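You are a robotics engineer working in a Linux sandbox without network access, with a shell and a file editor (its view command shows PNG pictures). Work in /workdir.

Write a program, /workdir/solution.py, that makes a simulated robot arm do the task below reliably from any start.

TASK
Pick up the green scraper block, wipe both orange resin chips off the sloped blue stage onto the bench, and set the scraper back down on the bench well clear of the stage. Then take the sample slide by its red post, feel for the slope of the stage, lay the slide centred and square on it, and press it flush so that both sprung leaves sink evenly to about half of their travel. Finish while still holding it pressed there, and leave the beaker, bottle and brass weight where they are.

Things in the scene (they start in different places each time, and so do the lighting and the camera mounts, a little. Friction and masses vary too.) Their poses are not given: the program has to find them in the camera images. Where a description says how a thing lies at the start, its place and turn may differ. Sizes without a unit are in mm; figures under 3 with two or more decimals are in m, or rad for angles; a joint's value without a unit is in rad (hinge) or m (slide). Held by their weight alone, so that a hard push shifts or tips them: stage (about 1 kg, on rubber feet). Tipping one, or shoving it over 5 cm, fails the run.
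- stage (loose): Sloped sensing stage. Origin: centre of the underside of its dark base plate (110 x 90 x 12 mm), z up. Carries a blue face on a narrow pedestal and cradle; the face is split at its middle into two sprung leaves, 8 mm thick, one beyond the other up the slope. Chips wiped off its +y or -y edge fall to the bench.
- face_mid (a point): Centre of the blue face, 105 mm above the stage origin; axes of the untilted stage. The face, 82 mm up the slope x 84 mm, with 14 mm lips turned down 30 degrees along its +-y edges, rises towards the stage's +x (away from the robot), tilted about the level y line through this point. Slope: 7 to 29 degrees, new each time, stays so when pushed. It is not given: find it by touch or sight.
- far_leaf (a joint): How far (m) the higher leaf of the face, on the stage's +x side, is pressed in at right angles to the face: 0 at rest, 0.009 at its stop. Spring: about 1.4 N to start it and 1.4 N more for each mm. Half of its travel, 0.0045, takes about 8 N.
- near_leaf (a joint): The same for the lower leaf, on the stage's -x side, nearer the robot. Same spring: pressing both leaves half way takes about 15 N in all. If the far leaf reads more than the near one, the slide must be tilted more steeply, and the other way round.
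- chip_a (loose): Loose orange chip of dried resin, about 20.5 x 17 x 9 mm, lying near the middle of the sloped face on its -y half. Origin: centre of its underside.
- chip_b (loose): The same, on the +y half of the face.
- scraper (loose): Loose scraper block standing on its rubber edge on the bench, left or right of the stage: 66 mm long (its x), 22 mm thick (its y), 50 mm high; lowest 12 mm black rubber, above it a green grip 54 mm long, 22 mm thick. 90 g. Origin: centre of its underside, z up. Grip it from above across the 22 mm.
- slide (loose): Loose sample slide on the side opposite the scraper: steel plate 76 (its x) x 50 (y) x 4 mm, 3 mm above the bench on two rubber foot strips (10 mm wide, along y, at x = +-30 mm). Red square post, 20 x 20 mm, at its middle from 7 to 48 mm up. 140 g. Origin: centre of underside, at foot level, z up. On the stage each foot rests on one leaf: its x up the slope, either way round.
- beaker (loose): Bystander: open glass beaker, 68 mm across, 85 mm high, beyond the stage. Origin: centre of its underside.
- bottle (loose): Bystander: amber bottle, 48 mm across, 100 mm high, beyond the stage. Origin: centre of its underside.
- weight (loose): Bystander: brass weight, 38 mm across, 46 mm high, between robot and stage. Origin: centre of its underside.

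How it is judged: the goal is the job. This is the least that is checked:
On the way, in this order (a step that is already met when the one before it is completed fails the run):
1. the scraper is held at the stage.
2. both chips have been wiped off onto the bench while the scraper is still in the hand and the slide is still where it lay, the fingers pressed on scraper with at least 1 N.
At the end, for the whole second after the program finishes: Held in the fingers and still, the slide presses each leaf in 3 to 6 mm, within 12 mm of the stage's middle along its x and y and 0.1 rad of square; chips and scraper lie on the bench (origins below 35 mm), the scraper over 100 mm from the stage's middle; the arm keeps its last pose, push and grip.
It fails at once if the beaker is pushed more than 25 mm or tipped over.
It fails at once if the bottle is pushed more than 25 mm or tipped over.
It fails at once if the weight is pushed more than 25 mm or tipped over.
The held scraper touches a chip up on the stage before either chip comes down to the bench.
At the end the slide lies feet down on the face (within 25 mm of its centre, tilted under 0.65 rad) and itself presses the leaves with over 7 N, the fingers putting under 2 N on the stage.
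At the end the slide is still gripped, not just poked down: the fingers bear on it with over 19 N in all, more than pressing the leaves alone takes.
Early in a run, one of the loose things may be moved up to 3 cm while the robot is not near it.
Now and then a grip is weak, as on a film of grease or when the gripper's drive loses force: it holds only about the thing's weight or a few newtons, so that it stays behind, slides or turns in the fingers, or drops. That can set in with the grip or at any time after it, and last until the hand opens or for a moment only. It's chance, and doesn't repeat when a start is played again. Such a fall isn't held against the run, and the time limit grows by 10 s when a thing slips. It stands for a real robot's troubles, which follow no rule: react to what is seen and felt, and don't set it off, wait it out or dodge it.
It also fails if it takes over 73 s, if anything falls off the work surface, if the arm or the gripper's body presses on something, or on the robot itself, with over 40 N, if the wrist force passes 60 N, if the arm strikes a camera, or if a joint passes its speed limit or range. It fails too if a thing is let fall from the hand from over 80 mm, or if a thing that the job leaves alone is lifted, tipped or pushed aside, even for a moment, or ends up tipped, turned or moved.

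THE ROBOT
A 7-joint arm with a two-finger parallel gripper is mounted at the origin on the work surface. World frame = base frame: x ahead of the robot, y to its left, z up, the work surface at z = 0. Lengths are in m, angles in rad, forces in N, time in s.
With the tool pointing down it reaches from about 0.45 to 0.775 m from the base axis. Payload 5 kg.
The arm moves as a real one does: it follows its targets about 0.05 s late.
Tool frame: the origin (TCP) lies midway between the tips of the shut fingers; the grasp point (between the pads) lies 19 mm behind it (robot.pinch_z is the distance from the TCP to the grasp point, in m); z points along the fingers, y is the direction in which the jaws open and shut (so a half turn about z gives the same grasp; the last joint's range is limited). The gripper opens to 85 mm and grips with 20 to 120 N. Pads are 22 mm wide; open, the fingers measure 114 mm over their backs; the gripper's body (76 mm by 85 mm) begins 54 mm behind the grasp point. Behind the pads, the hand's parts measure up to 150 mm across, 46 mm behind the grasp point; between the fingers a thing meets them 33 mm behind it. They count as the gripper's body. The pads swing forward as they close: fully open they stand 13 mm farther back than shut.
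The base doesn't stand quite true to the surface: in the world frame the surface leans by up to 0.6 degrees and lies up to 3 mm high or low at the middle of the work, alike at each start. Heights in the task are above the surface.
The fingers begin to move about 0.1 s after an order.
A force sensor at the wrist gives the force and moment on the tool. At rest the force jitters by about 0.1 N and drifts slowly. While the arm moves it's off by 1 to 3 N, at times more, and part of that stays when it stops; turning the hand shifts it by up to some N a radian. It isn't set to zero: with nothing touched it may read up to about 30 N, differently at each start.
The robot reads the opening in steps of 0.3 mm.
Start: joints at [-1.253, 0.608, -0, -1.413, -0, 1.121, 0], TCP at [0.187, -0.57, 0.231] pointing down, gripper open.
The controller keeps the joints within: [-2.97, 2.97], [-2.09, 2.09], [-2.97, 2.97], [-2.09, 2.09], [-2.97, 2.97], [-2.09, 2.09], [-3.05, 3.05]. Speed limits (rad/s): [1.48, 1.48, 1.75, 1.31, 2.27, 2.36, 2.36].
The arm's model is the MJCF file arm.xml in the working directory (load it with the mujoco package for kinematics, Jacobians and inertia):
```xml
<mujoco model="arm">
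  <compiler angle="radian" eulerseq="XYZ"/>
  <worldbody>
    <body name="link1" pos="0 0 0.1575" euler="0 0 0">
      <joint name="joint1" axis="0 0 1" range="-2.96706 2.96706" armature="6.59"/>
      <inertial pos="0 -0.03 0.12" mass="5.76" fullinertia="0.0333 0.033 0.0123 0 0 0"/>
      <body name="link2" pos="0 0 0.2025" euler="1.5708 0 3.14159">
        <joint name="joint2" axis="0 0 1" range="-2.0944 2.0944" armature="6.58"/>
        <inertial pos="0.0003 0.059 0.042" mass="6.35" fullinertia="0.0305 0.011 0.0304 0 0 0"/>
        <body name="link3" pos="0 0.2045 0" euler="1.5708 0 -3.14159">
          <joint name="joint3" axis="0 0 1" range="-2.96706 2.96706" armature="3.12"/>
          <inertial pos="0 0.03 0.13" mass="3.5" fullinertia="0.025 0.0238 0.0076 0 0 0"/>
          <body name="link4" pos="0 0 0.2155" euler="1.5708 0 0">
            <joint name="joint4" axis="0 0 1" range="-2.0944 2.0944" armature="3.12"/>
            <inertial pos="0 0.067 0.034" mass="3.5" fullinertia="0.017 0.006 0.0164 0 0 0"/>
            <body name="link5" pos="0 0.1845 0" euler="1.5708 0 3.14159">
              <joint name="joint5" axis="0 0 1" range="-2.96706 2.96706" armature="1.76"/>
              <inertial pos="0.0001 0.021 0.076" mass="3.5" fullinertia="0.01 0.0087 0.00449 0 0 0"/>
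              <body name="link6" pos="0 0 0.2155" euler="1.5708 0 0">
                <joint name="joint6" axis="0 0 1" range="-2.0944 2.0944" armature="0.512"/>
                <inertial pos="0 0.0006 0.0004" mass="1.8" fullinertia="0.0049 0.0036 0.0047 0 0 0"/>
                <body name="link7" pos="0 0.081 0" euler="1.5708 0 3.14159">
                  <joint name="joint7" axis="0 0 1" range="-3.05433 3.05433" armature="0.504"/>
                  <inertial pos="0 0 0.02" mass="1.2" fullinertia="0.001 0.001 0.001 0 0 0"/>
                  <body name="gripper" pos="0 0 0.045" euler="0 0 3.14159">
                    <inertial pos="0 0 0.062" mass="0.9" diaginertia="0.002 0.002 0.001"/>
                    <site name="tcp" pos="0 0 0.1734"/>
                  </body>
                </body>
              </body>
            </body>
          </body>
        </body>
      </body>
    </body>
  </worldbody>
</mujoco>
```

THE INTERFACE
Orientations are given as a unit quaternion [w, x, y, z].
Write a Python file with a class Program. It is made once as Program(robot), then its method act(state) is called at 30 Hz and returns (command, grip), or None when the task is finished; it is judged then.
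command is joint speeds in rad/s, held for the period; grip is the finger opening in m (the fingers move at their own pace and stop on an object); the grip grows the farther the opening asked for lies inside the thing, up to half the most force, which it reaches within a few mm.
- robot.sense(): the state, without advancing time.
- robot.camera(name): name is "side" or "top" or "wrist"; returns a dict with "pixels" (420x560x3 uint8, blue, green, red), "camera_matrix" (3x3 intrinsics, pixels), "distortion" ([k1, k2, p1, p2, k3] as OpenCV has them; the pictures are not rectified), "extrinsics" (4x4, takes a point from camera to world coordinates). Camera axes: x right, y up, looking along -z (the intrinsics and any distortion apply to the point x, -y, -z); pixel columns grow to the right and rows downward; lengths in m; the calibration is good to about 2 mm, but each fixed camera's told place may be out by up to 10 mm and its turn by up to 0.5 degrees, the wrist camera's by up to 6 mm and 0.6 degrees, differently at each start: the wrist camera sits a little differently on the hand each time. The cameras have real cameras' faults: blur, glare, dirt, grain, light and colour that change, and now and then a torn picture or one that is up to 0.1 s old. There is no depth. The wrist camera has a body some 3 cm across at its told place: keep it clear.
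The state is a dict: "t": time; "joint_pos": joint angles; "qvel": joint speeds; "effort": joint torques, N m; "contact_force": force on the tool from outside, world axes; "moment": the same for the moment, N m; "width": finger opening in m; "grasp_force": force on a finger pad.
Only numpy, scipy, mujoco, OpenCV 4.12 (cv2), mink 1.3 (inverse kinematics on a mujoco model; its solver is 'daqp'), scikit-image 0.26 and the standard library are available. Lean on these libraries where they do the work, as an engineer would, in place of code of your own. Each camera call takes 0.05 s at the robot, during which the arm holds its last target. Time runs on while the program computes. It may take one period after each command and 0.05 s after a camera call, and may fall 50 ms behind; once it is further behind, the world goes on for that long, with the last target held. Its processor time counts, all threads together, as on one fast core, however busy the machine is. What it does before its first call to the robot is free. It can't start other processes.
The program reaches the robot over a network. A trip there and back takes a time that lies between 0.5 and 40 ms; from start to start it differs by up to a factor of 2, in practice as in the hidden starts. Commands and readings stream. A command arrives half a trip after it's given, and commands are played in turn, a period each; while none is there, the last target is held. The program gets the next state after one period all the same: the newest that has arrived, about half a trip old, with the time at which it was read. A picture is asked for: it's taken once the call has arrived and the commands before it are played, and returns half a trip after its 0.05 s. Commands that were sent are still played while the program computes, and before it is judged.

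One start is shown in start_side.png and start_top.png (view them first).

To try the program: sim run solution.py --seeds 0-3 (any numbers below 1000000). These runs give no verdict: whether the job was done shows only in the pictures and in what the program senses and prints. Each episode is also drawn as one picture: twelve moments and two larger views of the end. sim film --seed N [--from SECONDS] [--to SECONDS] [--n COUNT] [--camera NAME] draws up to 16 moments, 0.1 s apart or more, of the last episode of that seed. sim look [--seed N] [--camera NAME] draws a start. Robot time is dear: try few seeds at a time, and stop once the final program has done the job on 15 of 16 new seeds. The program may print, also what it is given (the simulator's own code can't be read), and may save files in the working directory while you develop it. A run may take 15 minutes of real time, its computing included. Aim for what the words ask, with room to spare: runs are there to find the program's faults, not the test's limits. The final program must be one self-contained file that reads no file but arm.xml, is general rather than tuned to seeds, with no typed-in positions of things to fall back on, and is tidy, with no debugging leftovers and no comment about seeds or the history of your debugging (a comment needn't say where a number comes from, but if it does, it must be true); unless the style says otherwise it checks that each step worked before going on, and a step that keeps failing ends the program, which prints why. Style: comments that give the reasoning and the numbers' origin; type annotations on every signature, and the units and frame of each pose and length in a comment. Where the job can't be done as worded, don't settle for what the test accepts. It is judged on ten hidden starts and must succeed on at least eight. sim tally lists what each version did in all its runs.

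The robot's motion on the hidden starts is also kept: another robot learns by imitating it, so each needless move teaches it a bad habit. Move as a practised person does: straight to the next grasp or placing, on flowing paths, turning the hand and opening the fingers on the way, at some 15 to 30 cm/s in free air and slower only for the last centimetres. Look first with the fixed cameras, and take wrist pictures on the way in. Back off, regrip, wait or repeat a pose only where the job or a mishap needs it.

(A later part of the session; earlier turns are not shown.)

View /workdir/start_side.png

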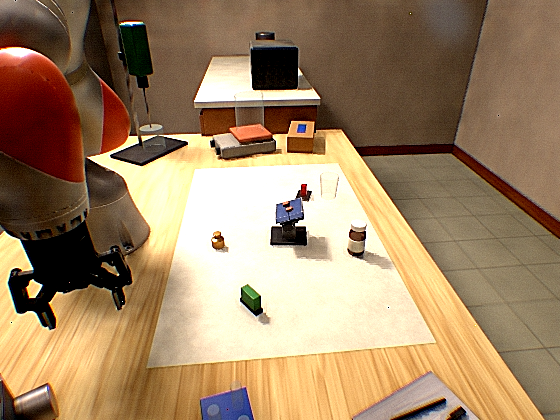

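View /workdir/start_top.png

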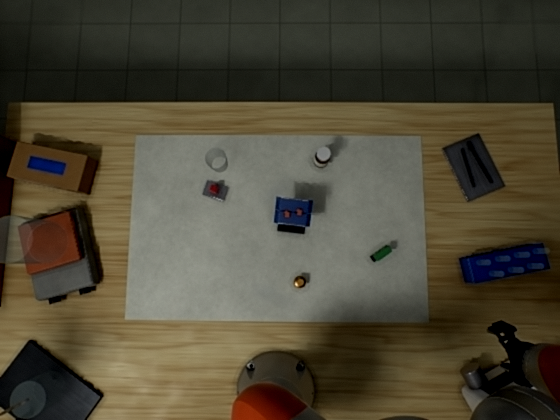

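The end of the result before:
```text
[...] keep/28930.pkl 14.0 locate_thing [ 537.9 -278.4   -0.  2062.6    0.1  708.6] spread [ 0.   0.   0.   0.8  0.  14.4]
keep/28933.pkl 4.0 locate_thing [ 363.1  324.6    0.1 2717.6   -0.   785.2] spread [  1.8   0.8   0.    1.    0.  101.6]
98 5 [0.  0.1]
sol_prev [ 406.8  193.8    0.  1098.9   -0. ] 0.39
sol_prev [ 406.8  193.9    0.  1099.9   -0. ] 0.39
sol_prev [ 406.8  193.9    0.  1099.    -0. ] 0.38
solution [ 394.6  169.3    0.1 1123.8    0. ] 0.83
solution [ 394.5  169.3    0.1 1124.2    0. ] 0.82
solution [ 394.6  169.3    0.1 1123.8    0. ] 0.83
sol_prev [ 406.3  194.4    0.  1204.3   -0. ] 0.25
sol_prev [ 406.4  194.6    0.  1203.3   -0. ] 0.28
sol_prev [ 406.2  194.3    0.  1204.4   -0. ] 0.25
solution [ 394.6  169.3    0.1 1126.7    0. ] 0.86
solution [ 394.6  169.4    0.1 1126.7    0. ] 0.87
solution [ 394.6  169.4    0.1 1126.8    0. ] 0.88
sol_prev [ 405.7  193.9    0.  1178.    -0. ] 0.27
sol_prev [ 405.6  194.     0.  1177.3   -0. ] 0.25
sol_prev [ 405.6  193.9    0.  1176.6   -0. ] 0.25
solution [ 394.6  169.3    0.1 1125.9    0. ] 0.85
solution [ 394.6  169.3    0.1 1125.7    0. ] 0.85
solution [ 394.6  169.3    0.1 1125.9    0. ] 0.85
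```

```bash
cd /workdir && awk 'length>120' solution.py; sed -n 421,441p solution.py; sim run solution.py --seeds 110-115
```

```text
def locate_thing(view: View, thing: Thing, near: Array, reach: float) -> tuple[Array, float]:
    """World place and support of a thing that rests as at the place `near`, within `reach` (m) of it."""
    grid = level_grid(near, (reach, reach), apply(pose_frame(near), thing.handle.mean(0))[2], FINE_CELL)
    spot, strength = colour_peak(view, thing.colour, grid, 0.012)
    if strength < FAINT_TINT / 2:
        return near, 0.0
    tint = view.tint(grid, thing.colour) * ~outside(grid, [(spot, 0.045)])
    eye, top = view.pose[:3, 3], apply(pose_frame(near), corners(thing.handle))[:, 2].max()
    # On the bench, height and rise are known better than one picture tells; on the face they are not.
    spread = [0.05, 0.05, 0.003, 1, 0.05] if near[2] > FACE_HEIGHT / 2 else [0.05, 0.05, 0.0003, 1, 0.001]
    # The strongly coloured patch is the whole handle or, where haze greys its shaded sides, only its
    # top. Where glare pales the top, it takes the faint colour as well to make up the handle.
    model, fits = Model(thing.edges), []
    for share, height in ((0.4, spot[2]), (0.4, top), (0.12, spot[2])):
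        patch = grid[tint >= share * tint.max()].mean(0)
        middle = eye + (patch - eye) * (eye[2] - height) / (eye[2] - patch[2])
        start = guess_place(view, thing, middle, near[2], near[4])
        fits.append(model.fit(view, start, start, spread))
        if fits[-1][1] > 0.9:
            break
    return max(fits, key=lambda fit: model.score(view, fit[0]))
seed 110: ran (21.06 s, 0.05 s of it while the program computed)
  peaks (forces smoothed over 0.04 s; joint_speed as a share of its limit): {'wrist_N': 15.28, 'joint_speed': 0.85}
  printed:
      8.0 s: the face is bare
     19.7 s: the slide is pressed with 15.1 N, the leaves 0.0 mm apart
seed 111: ran (20.75 s)
  peaks (forces smoothed over 0.04 s; joint_speed as a share of its limit): {'wrist_N': 14.24, 'joint_speed': 0.66}
  printed:
      7.4 s: the face is bare
     19.4 s: the slide is pressed with 15.2 N, the leaves 0.4 mm apart
seed 112: ran (20.09 s, 0.05 s of it while the program computed)
  peaks (forces smoothed over 0.04 s; joint_speed as a share of its limit): {'wrist_N': 14.65, 'joint_speed': 0.85}
  printed:
      8.9 s: the face is bare
     18.7 s: the slide is pressed with 15.1 N, the leaves 0.2 mm apart
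seed 113: ran (21.94 s)
  peaks (forces smoothed over 0.04 s; joint_speed as a share of its limit): {'wrist_N': 14.2, 'joint_speed': 0.78}
  printed:
      9.3 s: the face is bare
     20.6 s: the slide is pressed with 15.1 N, the leaves 0.9 mm apart
seed 114: ran (20.47 s, 0.05 s of it while the program computed)
  peaks (forces smoothed over 0.04 s; joint_speed as a share of its limit): {'wrist_N': 13.51, 'joint_speed': 0.55}
  printed:
      7.5 s: the face is bare
     19.1 s: the slide is pressed with 15.2 N, the leaves 0.1 mm apart
seed 115: ran (20.97 s)
  peaks (forces smoothed over 0.04 s; joint_speed as a share of its limit): {'wrist_N': 14.52, 'joint_speed': 0.55}
  printed:
      9.1 s: the face is bare
     19.6 s: the slide is pressed with 15.0 N, the leaves 0.7 mm apart
seed 110 drawn, picture: /workdir/pics/film_81_110.png
seed 111 drawn, picture: /workdir/pics/film_81_111.png
seed 112 drawn, picture: /workdir/pics/film_81_112.png
seed 113 drawn, picture: /workdir/pics/film_81_113.png
seed 114 drawn, picture: /workdir/pics/film_81_114.png
seed 115 drawn, picture: /workdir/pics/film_81_115.png
6 run
```

View /workdir/pics/film_81_110.png

View /workdir/pics/film_81_111.png

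View /workdir/pics/film_81_112.png

View /workdir/pics/film_81_113.png

View /workdir/pics/film_81_114.png

View /workdir/pics/film_81_115.png

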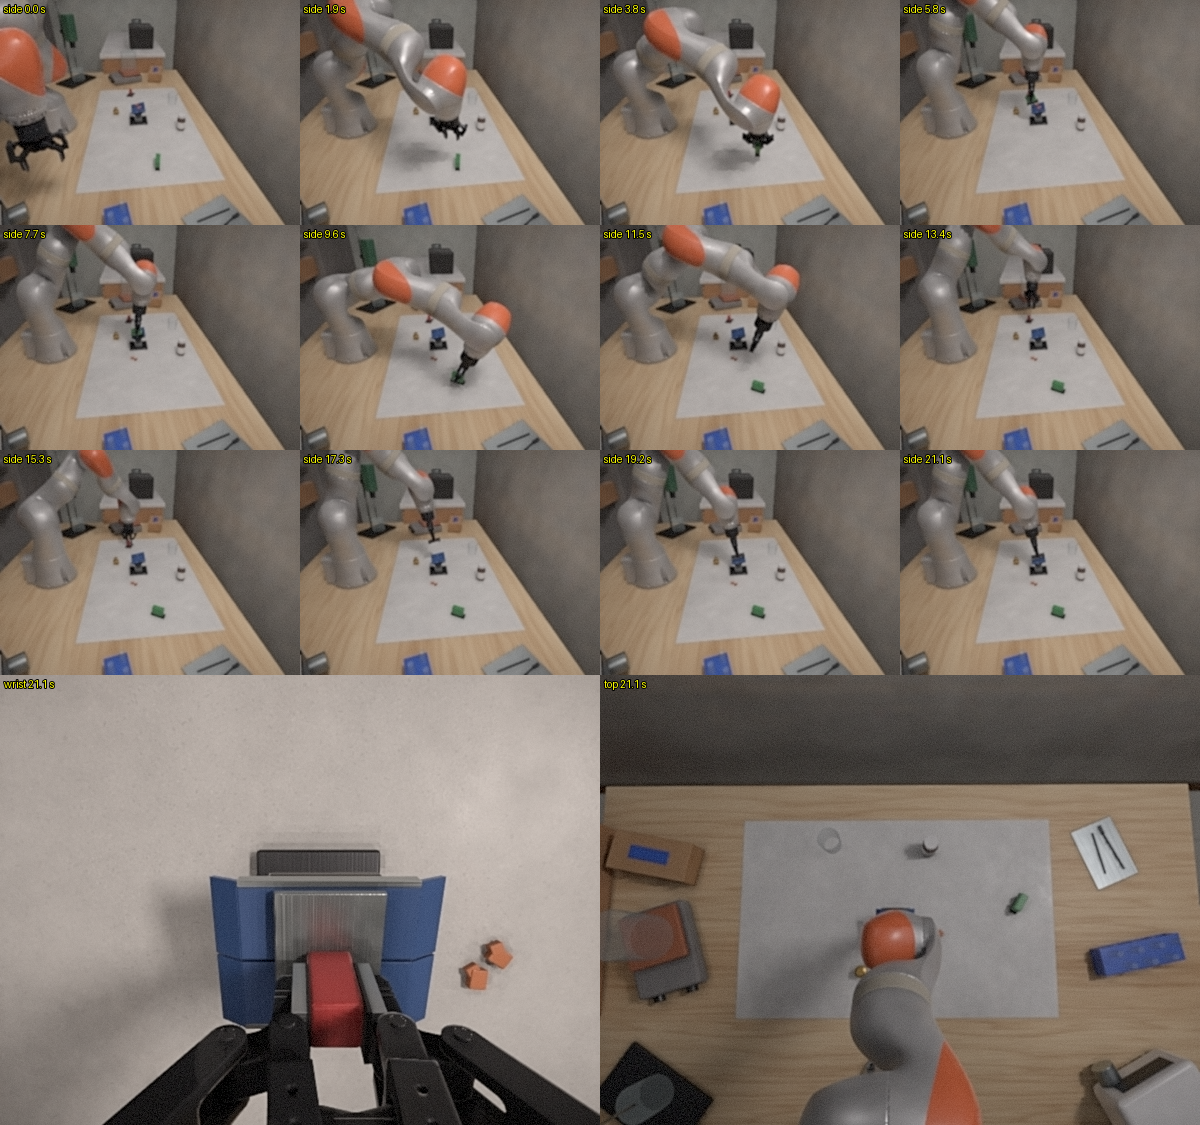

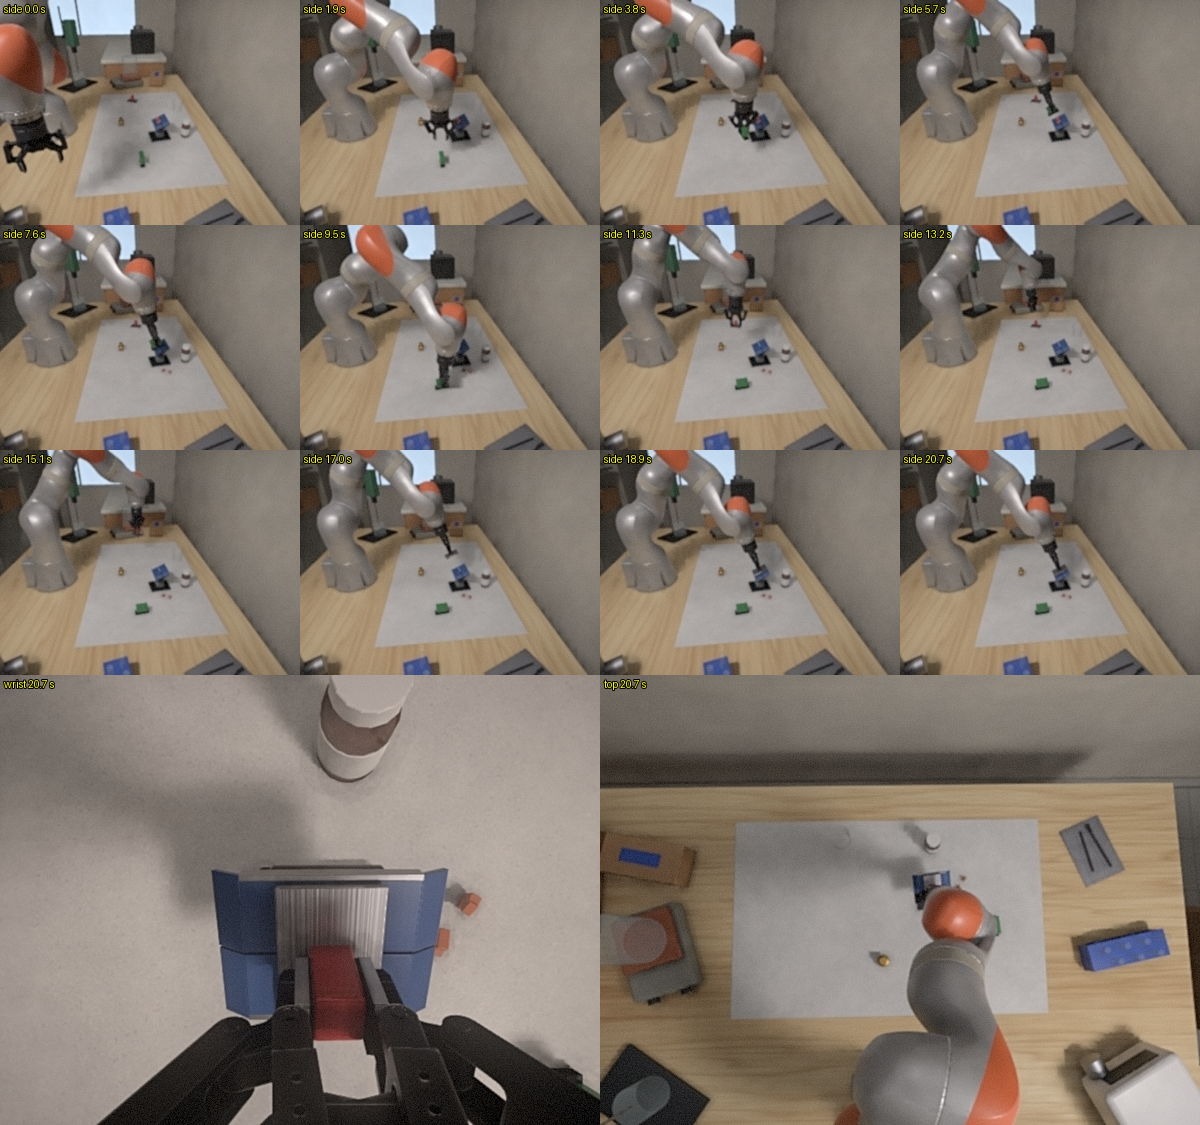

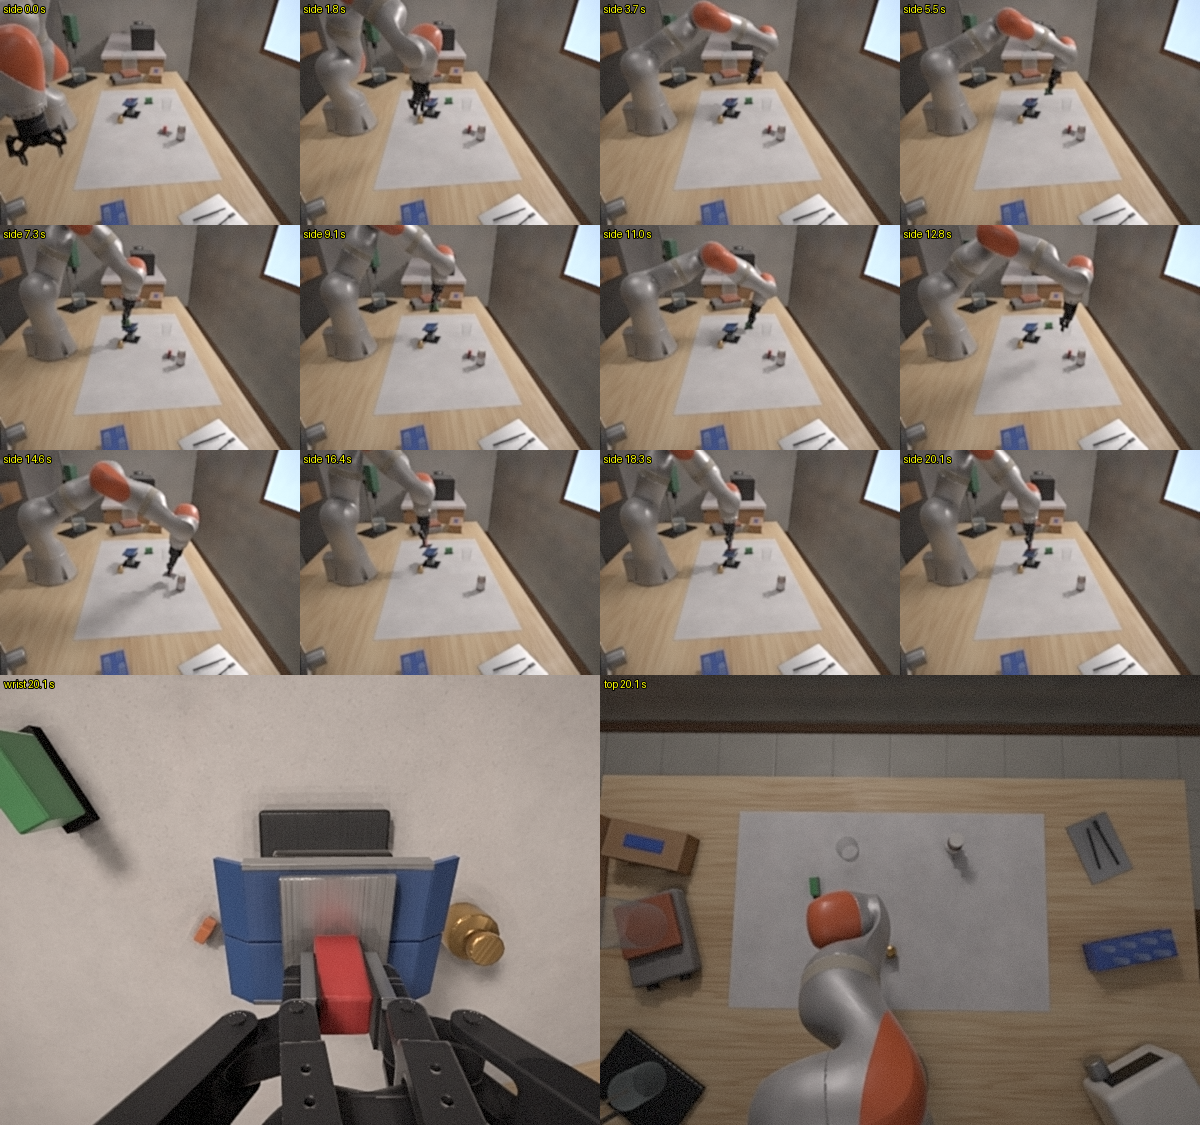

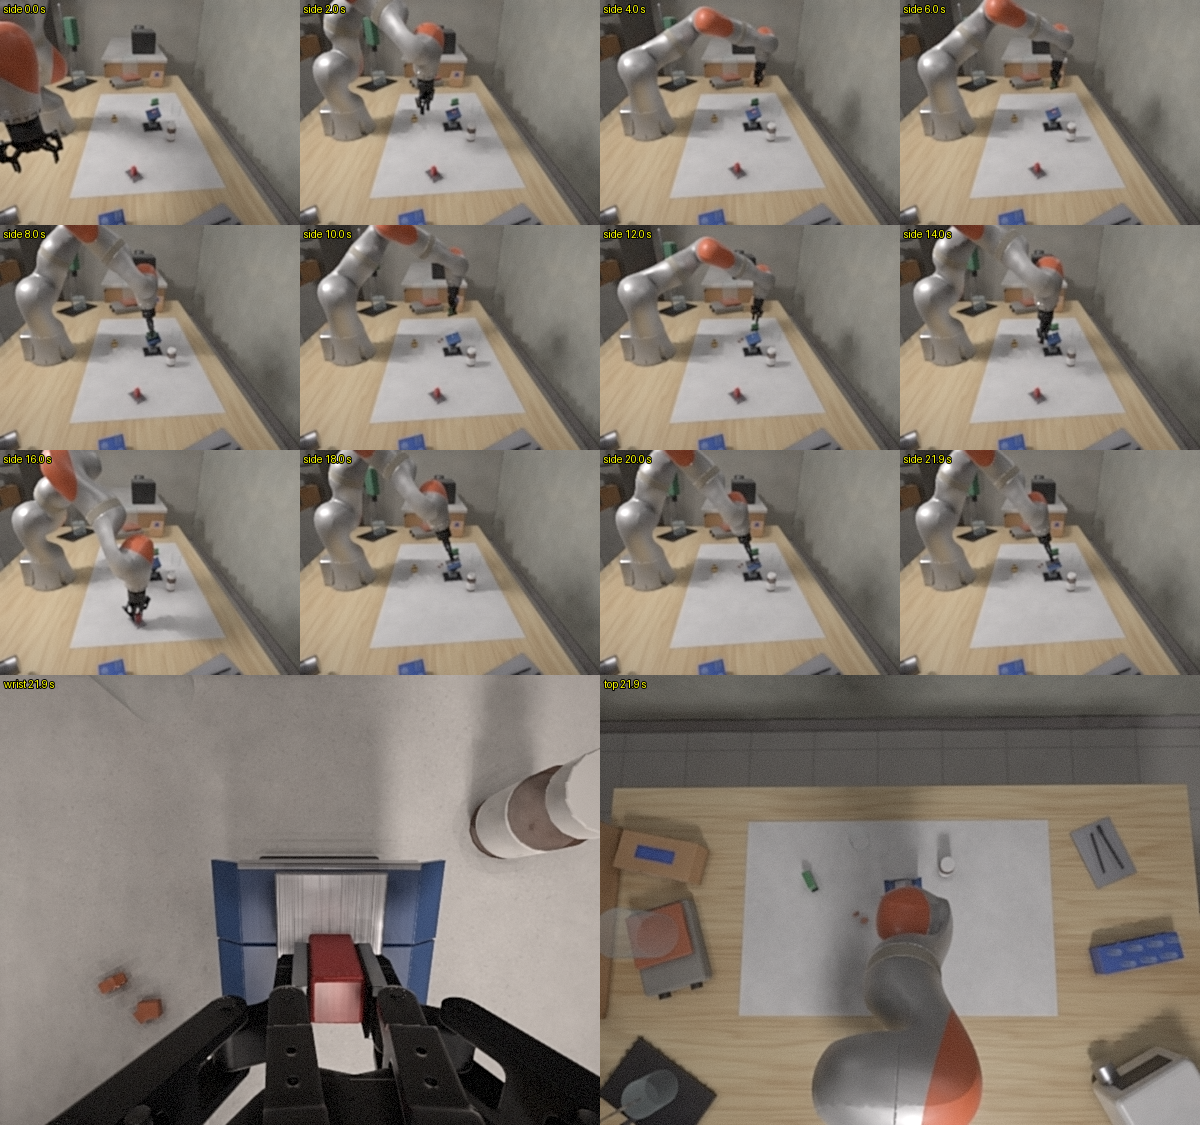

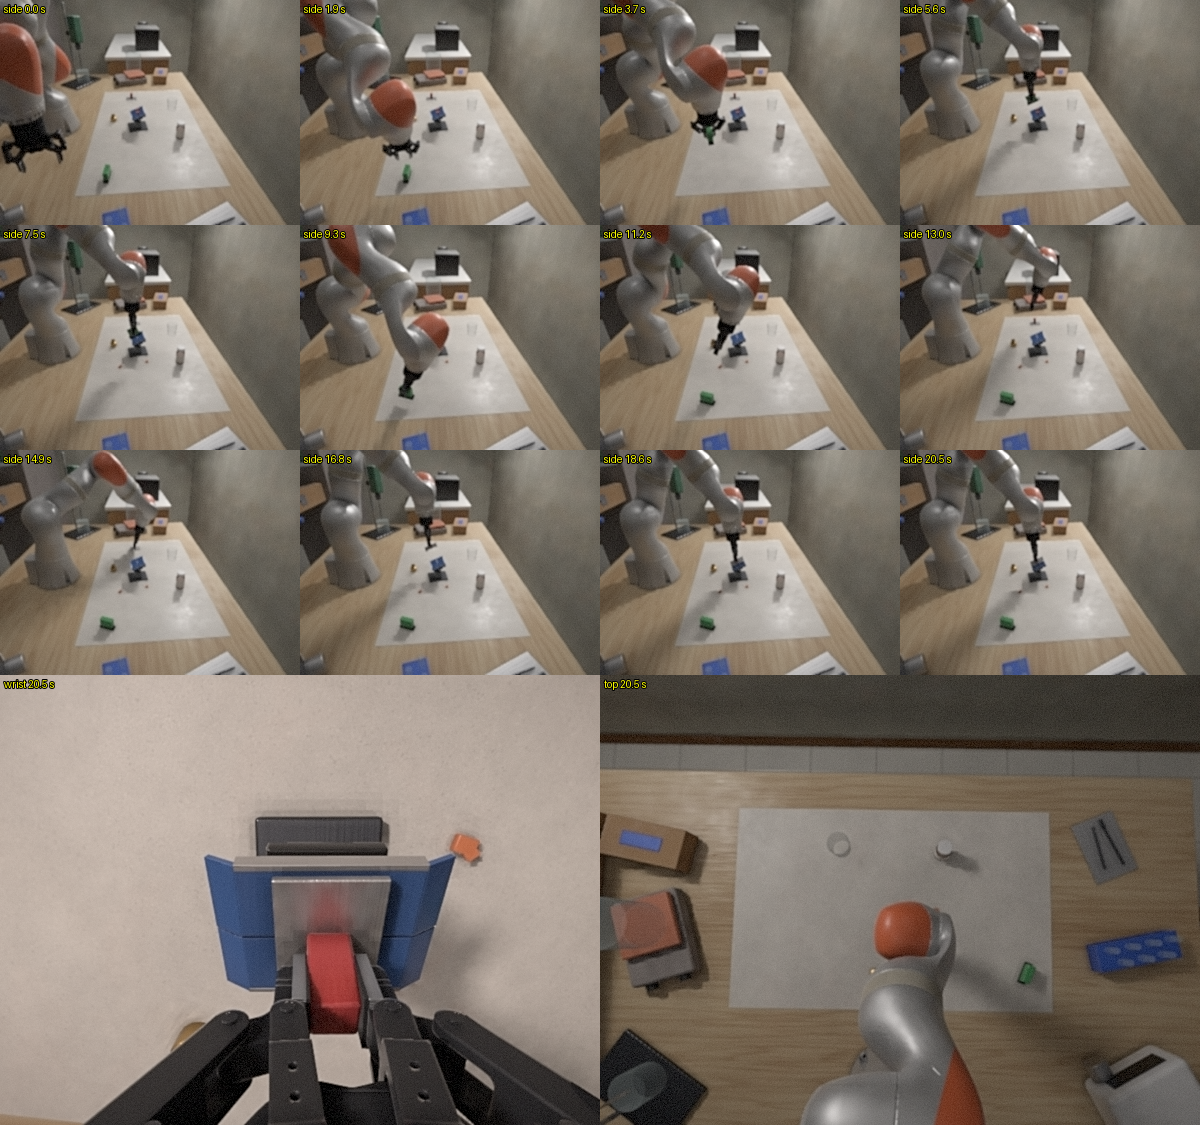

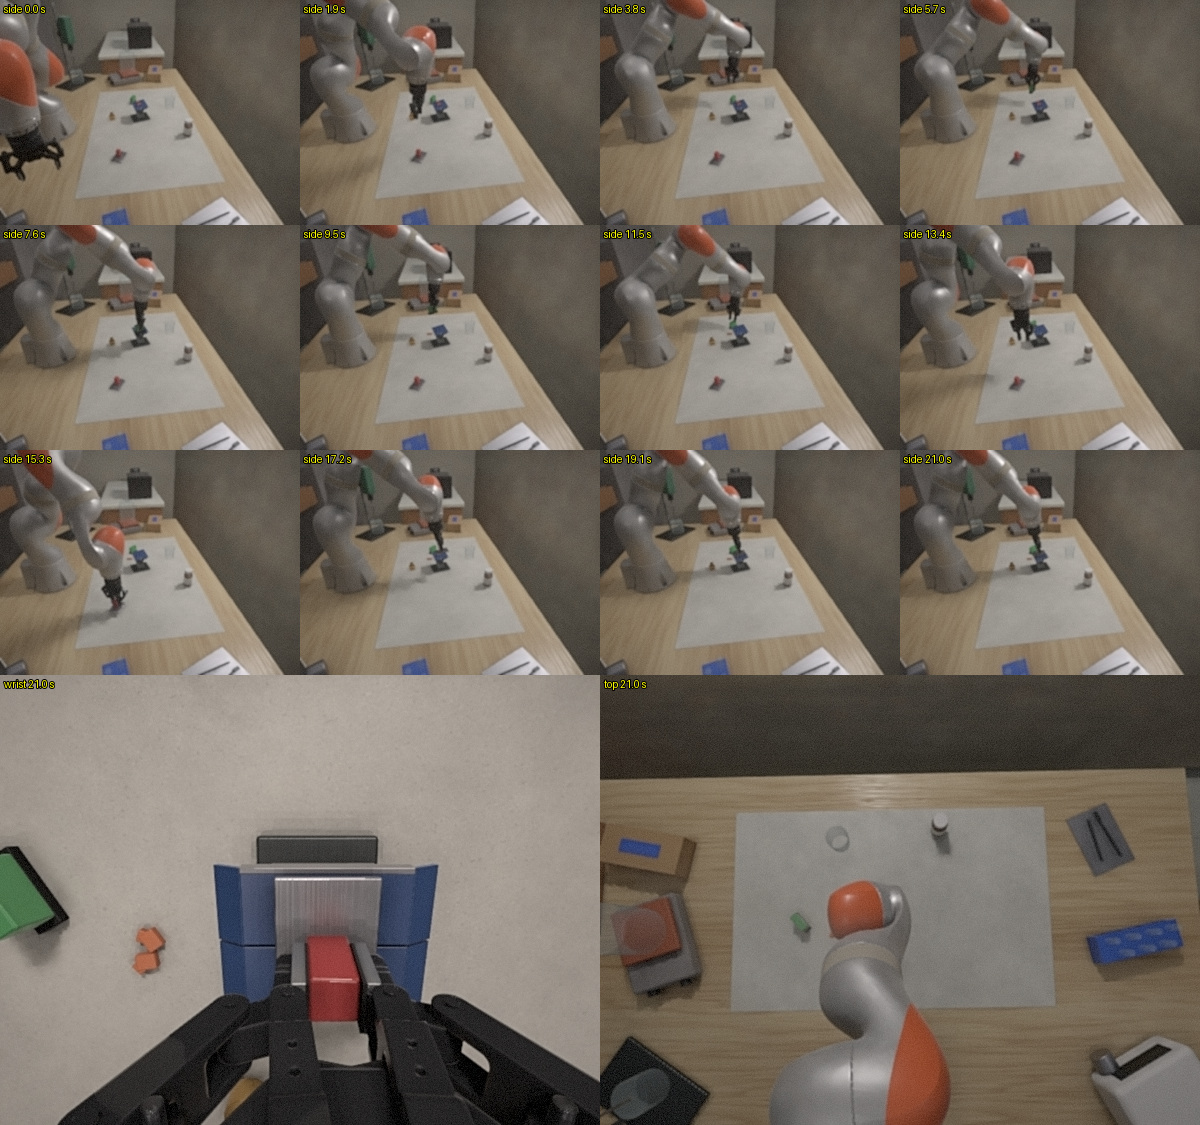

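```bash
cd /workdir && sim film --seed 112 --from 8.0 --to 13.0 --n 12 --camera wrist; sim run solution.py --seeds 116-120
```

```text
picture: /workdir/pics/part_3_112.png
seed 116: ran (22.52 s, 0.05 s of it while the program computed)
  peaks (forces smoothed over 0.04 s; joint_speed as a share of its limit): {'wrist_N': 14.4, 'joint_speed': 0.4}
  printed:
      9.3 s: the face is bare
     21.2 s: the slide is pressed with 15.2 N, the leaves 0.0 mm apart
seed 117: ran (21.54 s)
  peaks (forces smoothed over 0.04 s; joint_speed as a share of its limit): {'wrist_N': 14.01, 'joint_speed': 0.59}
  printed:
      8.1 s: the face is bare
     20.2 s: the slide is pressed with 15.0 N, the leaves 0.5 mm apart
seed 118: ran (32.99 s)
  peaks (forces smoothed over 0.04 s; joint_speed as a share of its limit): {'wrist_N': 14.22, 'joint_speed': 0.84}
  printed:
      5.5 s: the grip on the scraper has gone weak
     12.9 s: the face is bare
     20.1 s: the grip on the slide has gone weak
     23.6 s: the grip on the slide has gone weak
     31.6 s: the slide is pressed with 15.4 N, the leaves 0.1 mm apart
seed 119: ran (19.39 s, 0.05 s of it while the program computed)
  peaks (forces smoothed over 0.04 s; joint_speed as a share of its limit): {'wrist_N': 14.0, 'joint_speed': 0.8}
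  printed:
      7.5 s: the face is bare
     18.0 s: the slide is pressed with 15.1 N, the leaves 0.2 mm apart
seed 120: ran (20.39 s)
  peaks (forces smoothed over 0.04 s; joint_speed as a share of its limit): {'wrist_N': 13.87, 'joint_speed': 0.44}
  printed:
      9.2 s: the face is bare
     19.0 s: the slide is pressed with 15.2 N, the leaves 0.7 mm apart
seed 116 drawn, picture: /workdir/pics/film_86_116.png
seed 117 drawn, picture: /workdir/pics/film_86_117.png
seed 118 drawn, picture: /workdir/pics/film_86_118.png
seed 119 drawn, picture: /workdir/pics/film_86_119.png
seed 120 drawn, picture: /workdir/pics/film_86_120.png
5 run
```

View /workdir/pics/part_3_112.png

View /workdir/pics/film_86_116.png

View /workdir/pics/film_86_117.png

View /workdir/pics/film_86_118.png

View /workdir/pics/film_86_119.png

View /workdir/pics/film_86_120.png

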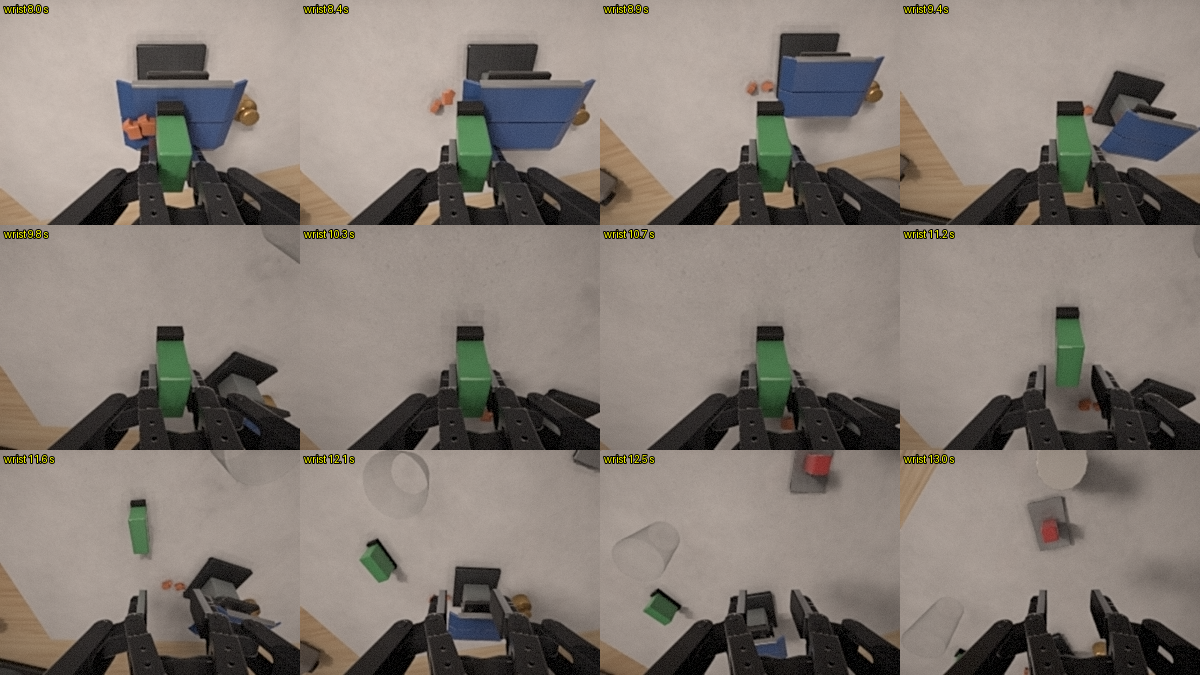

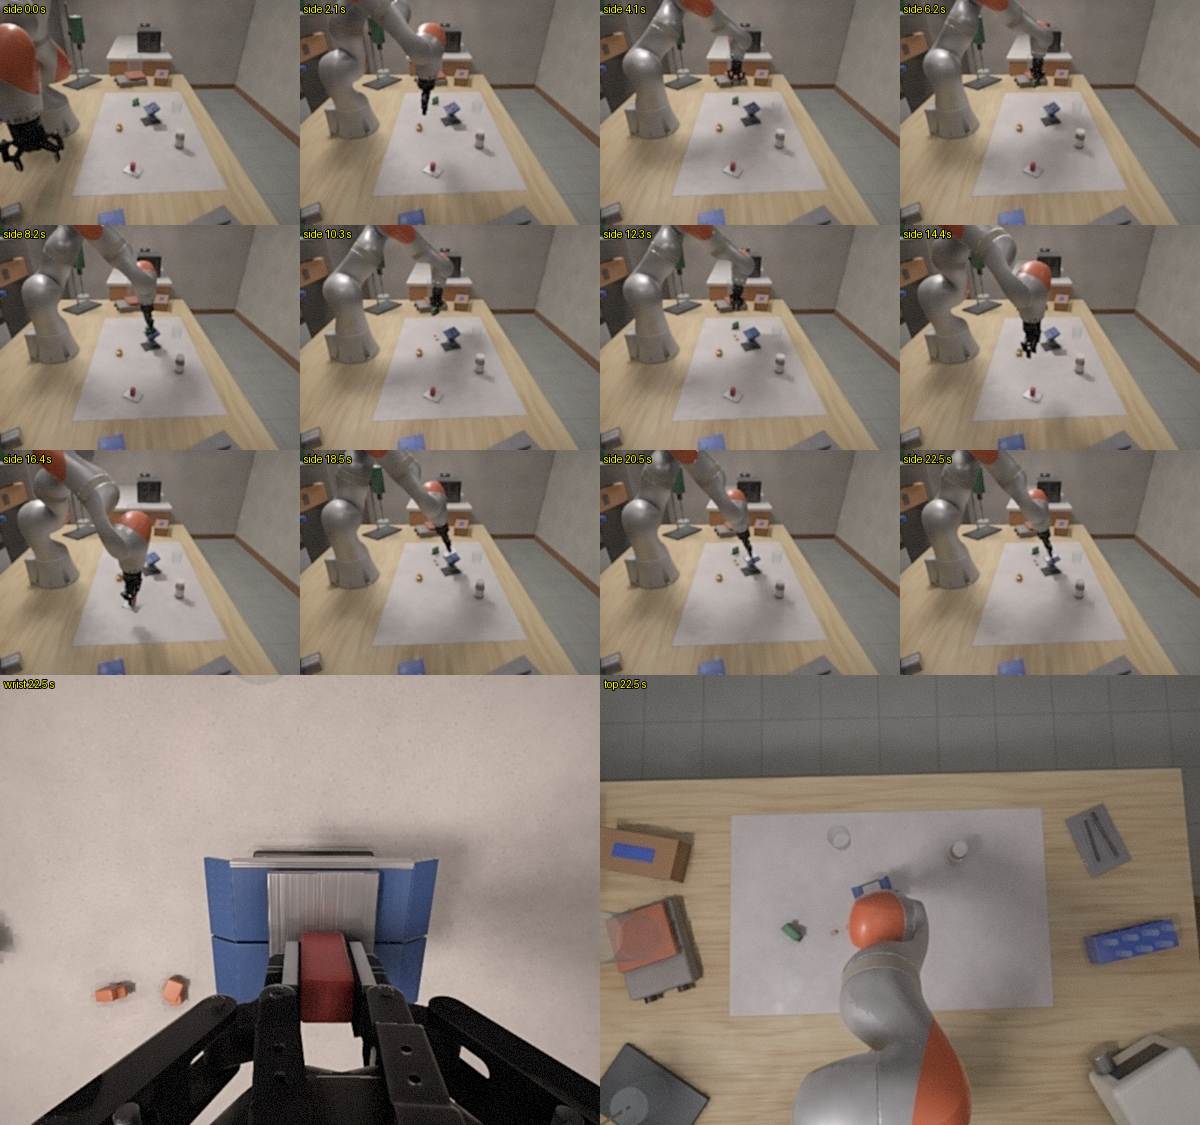

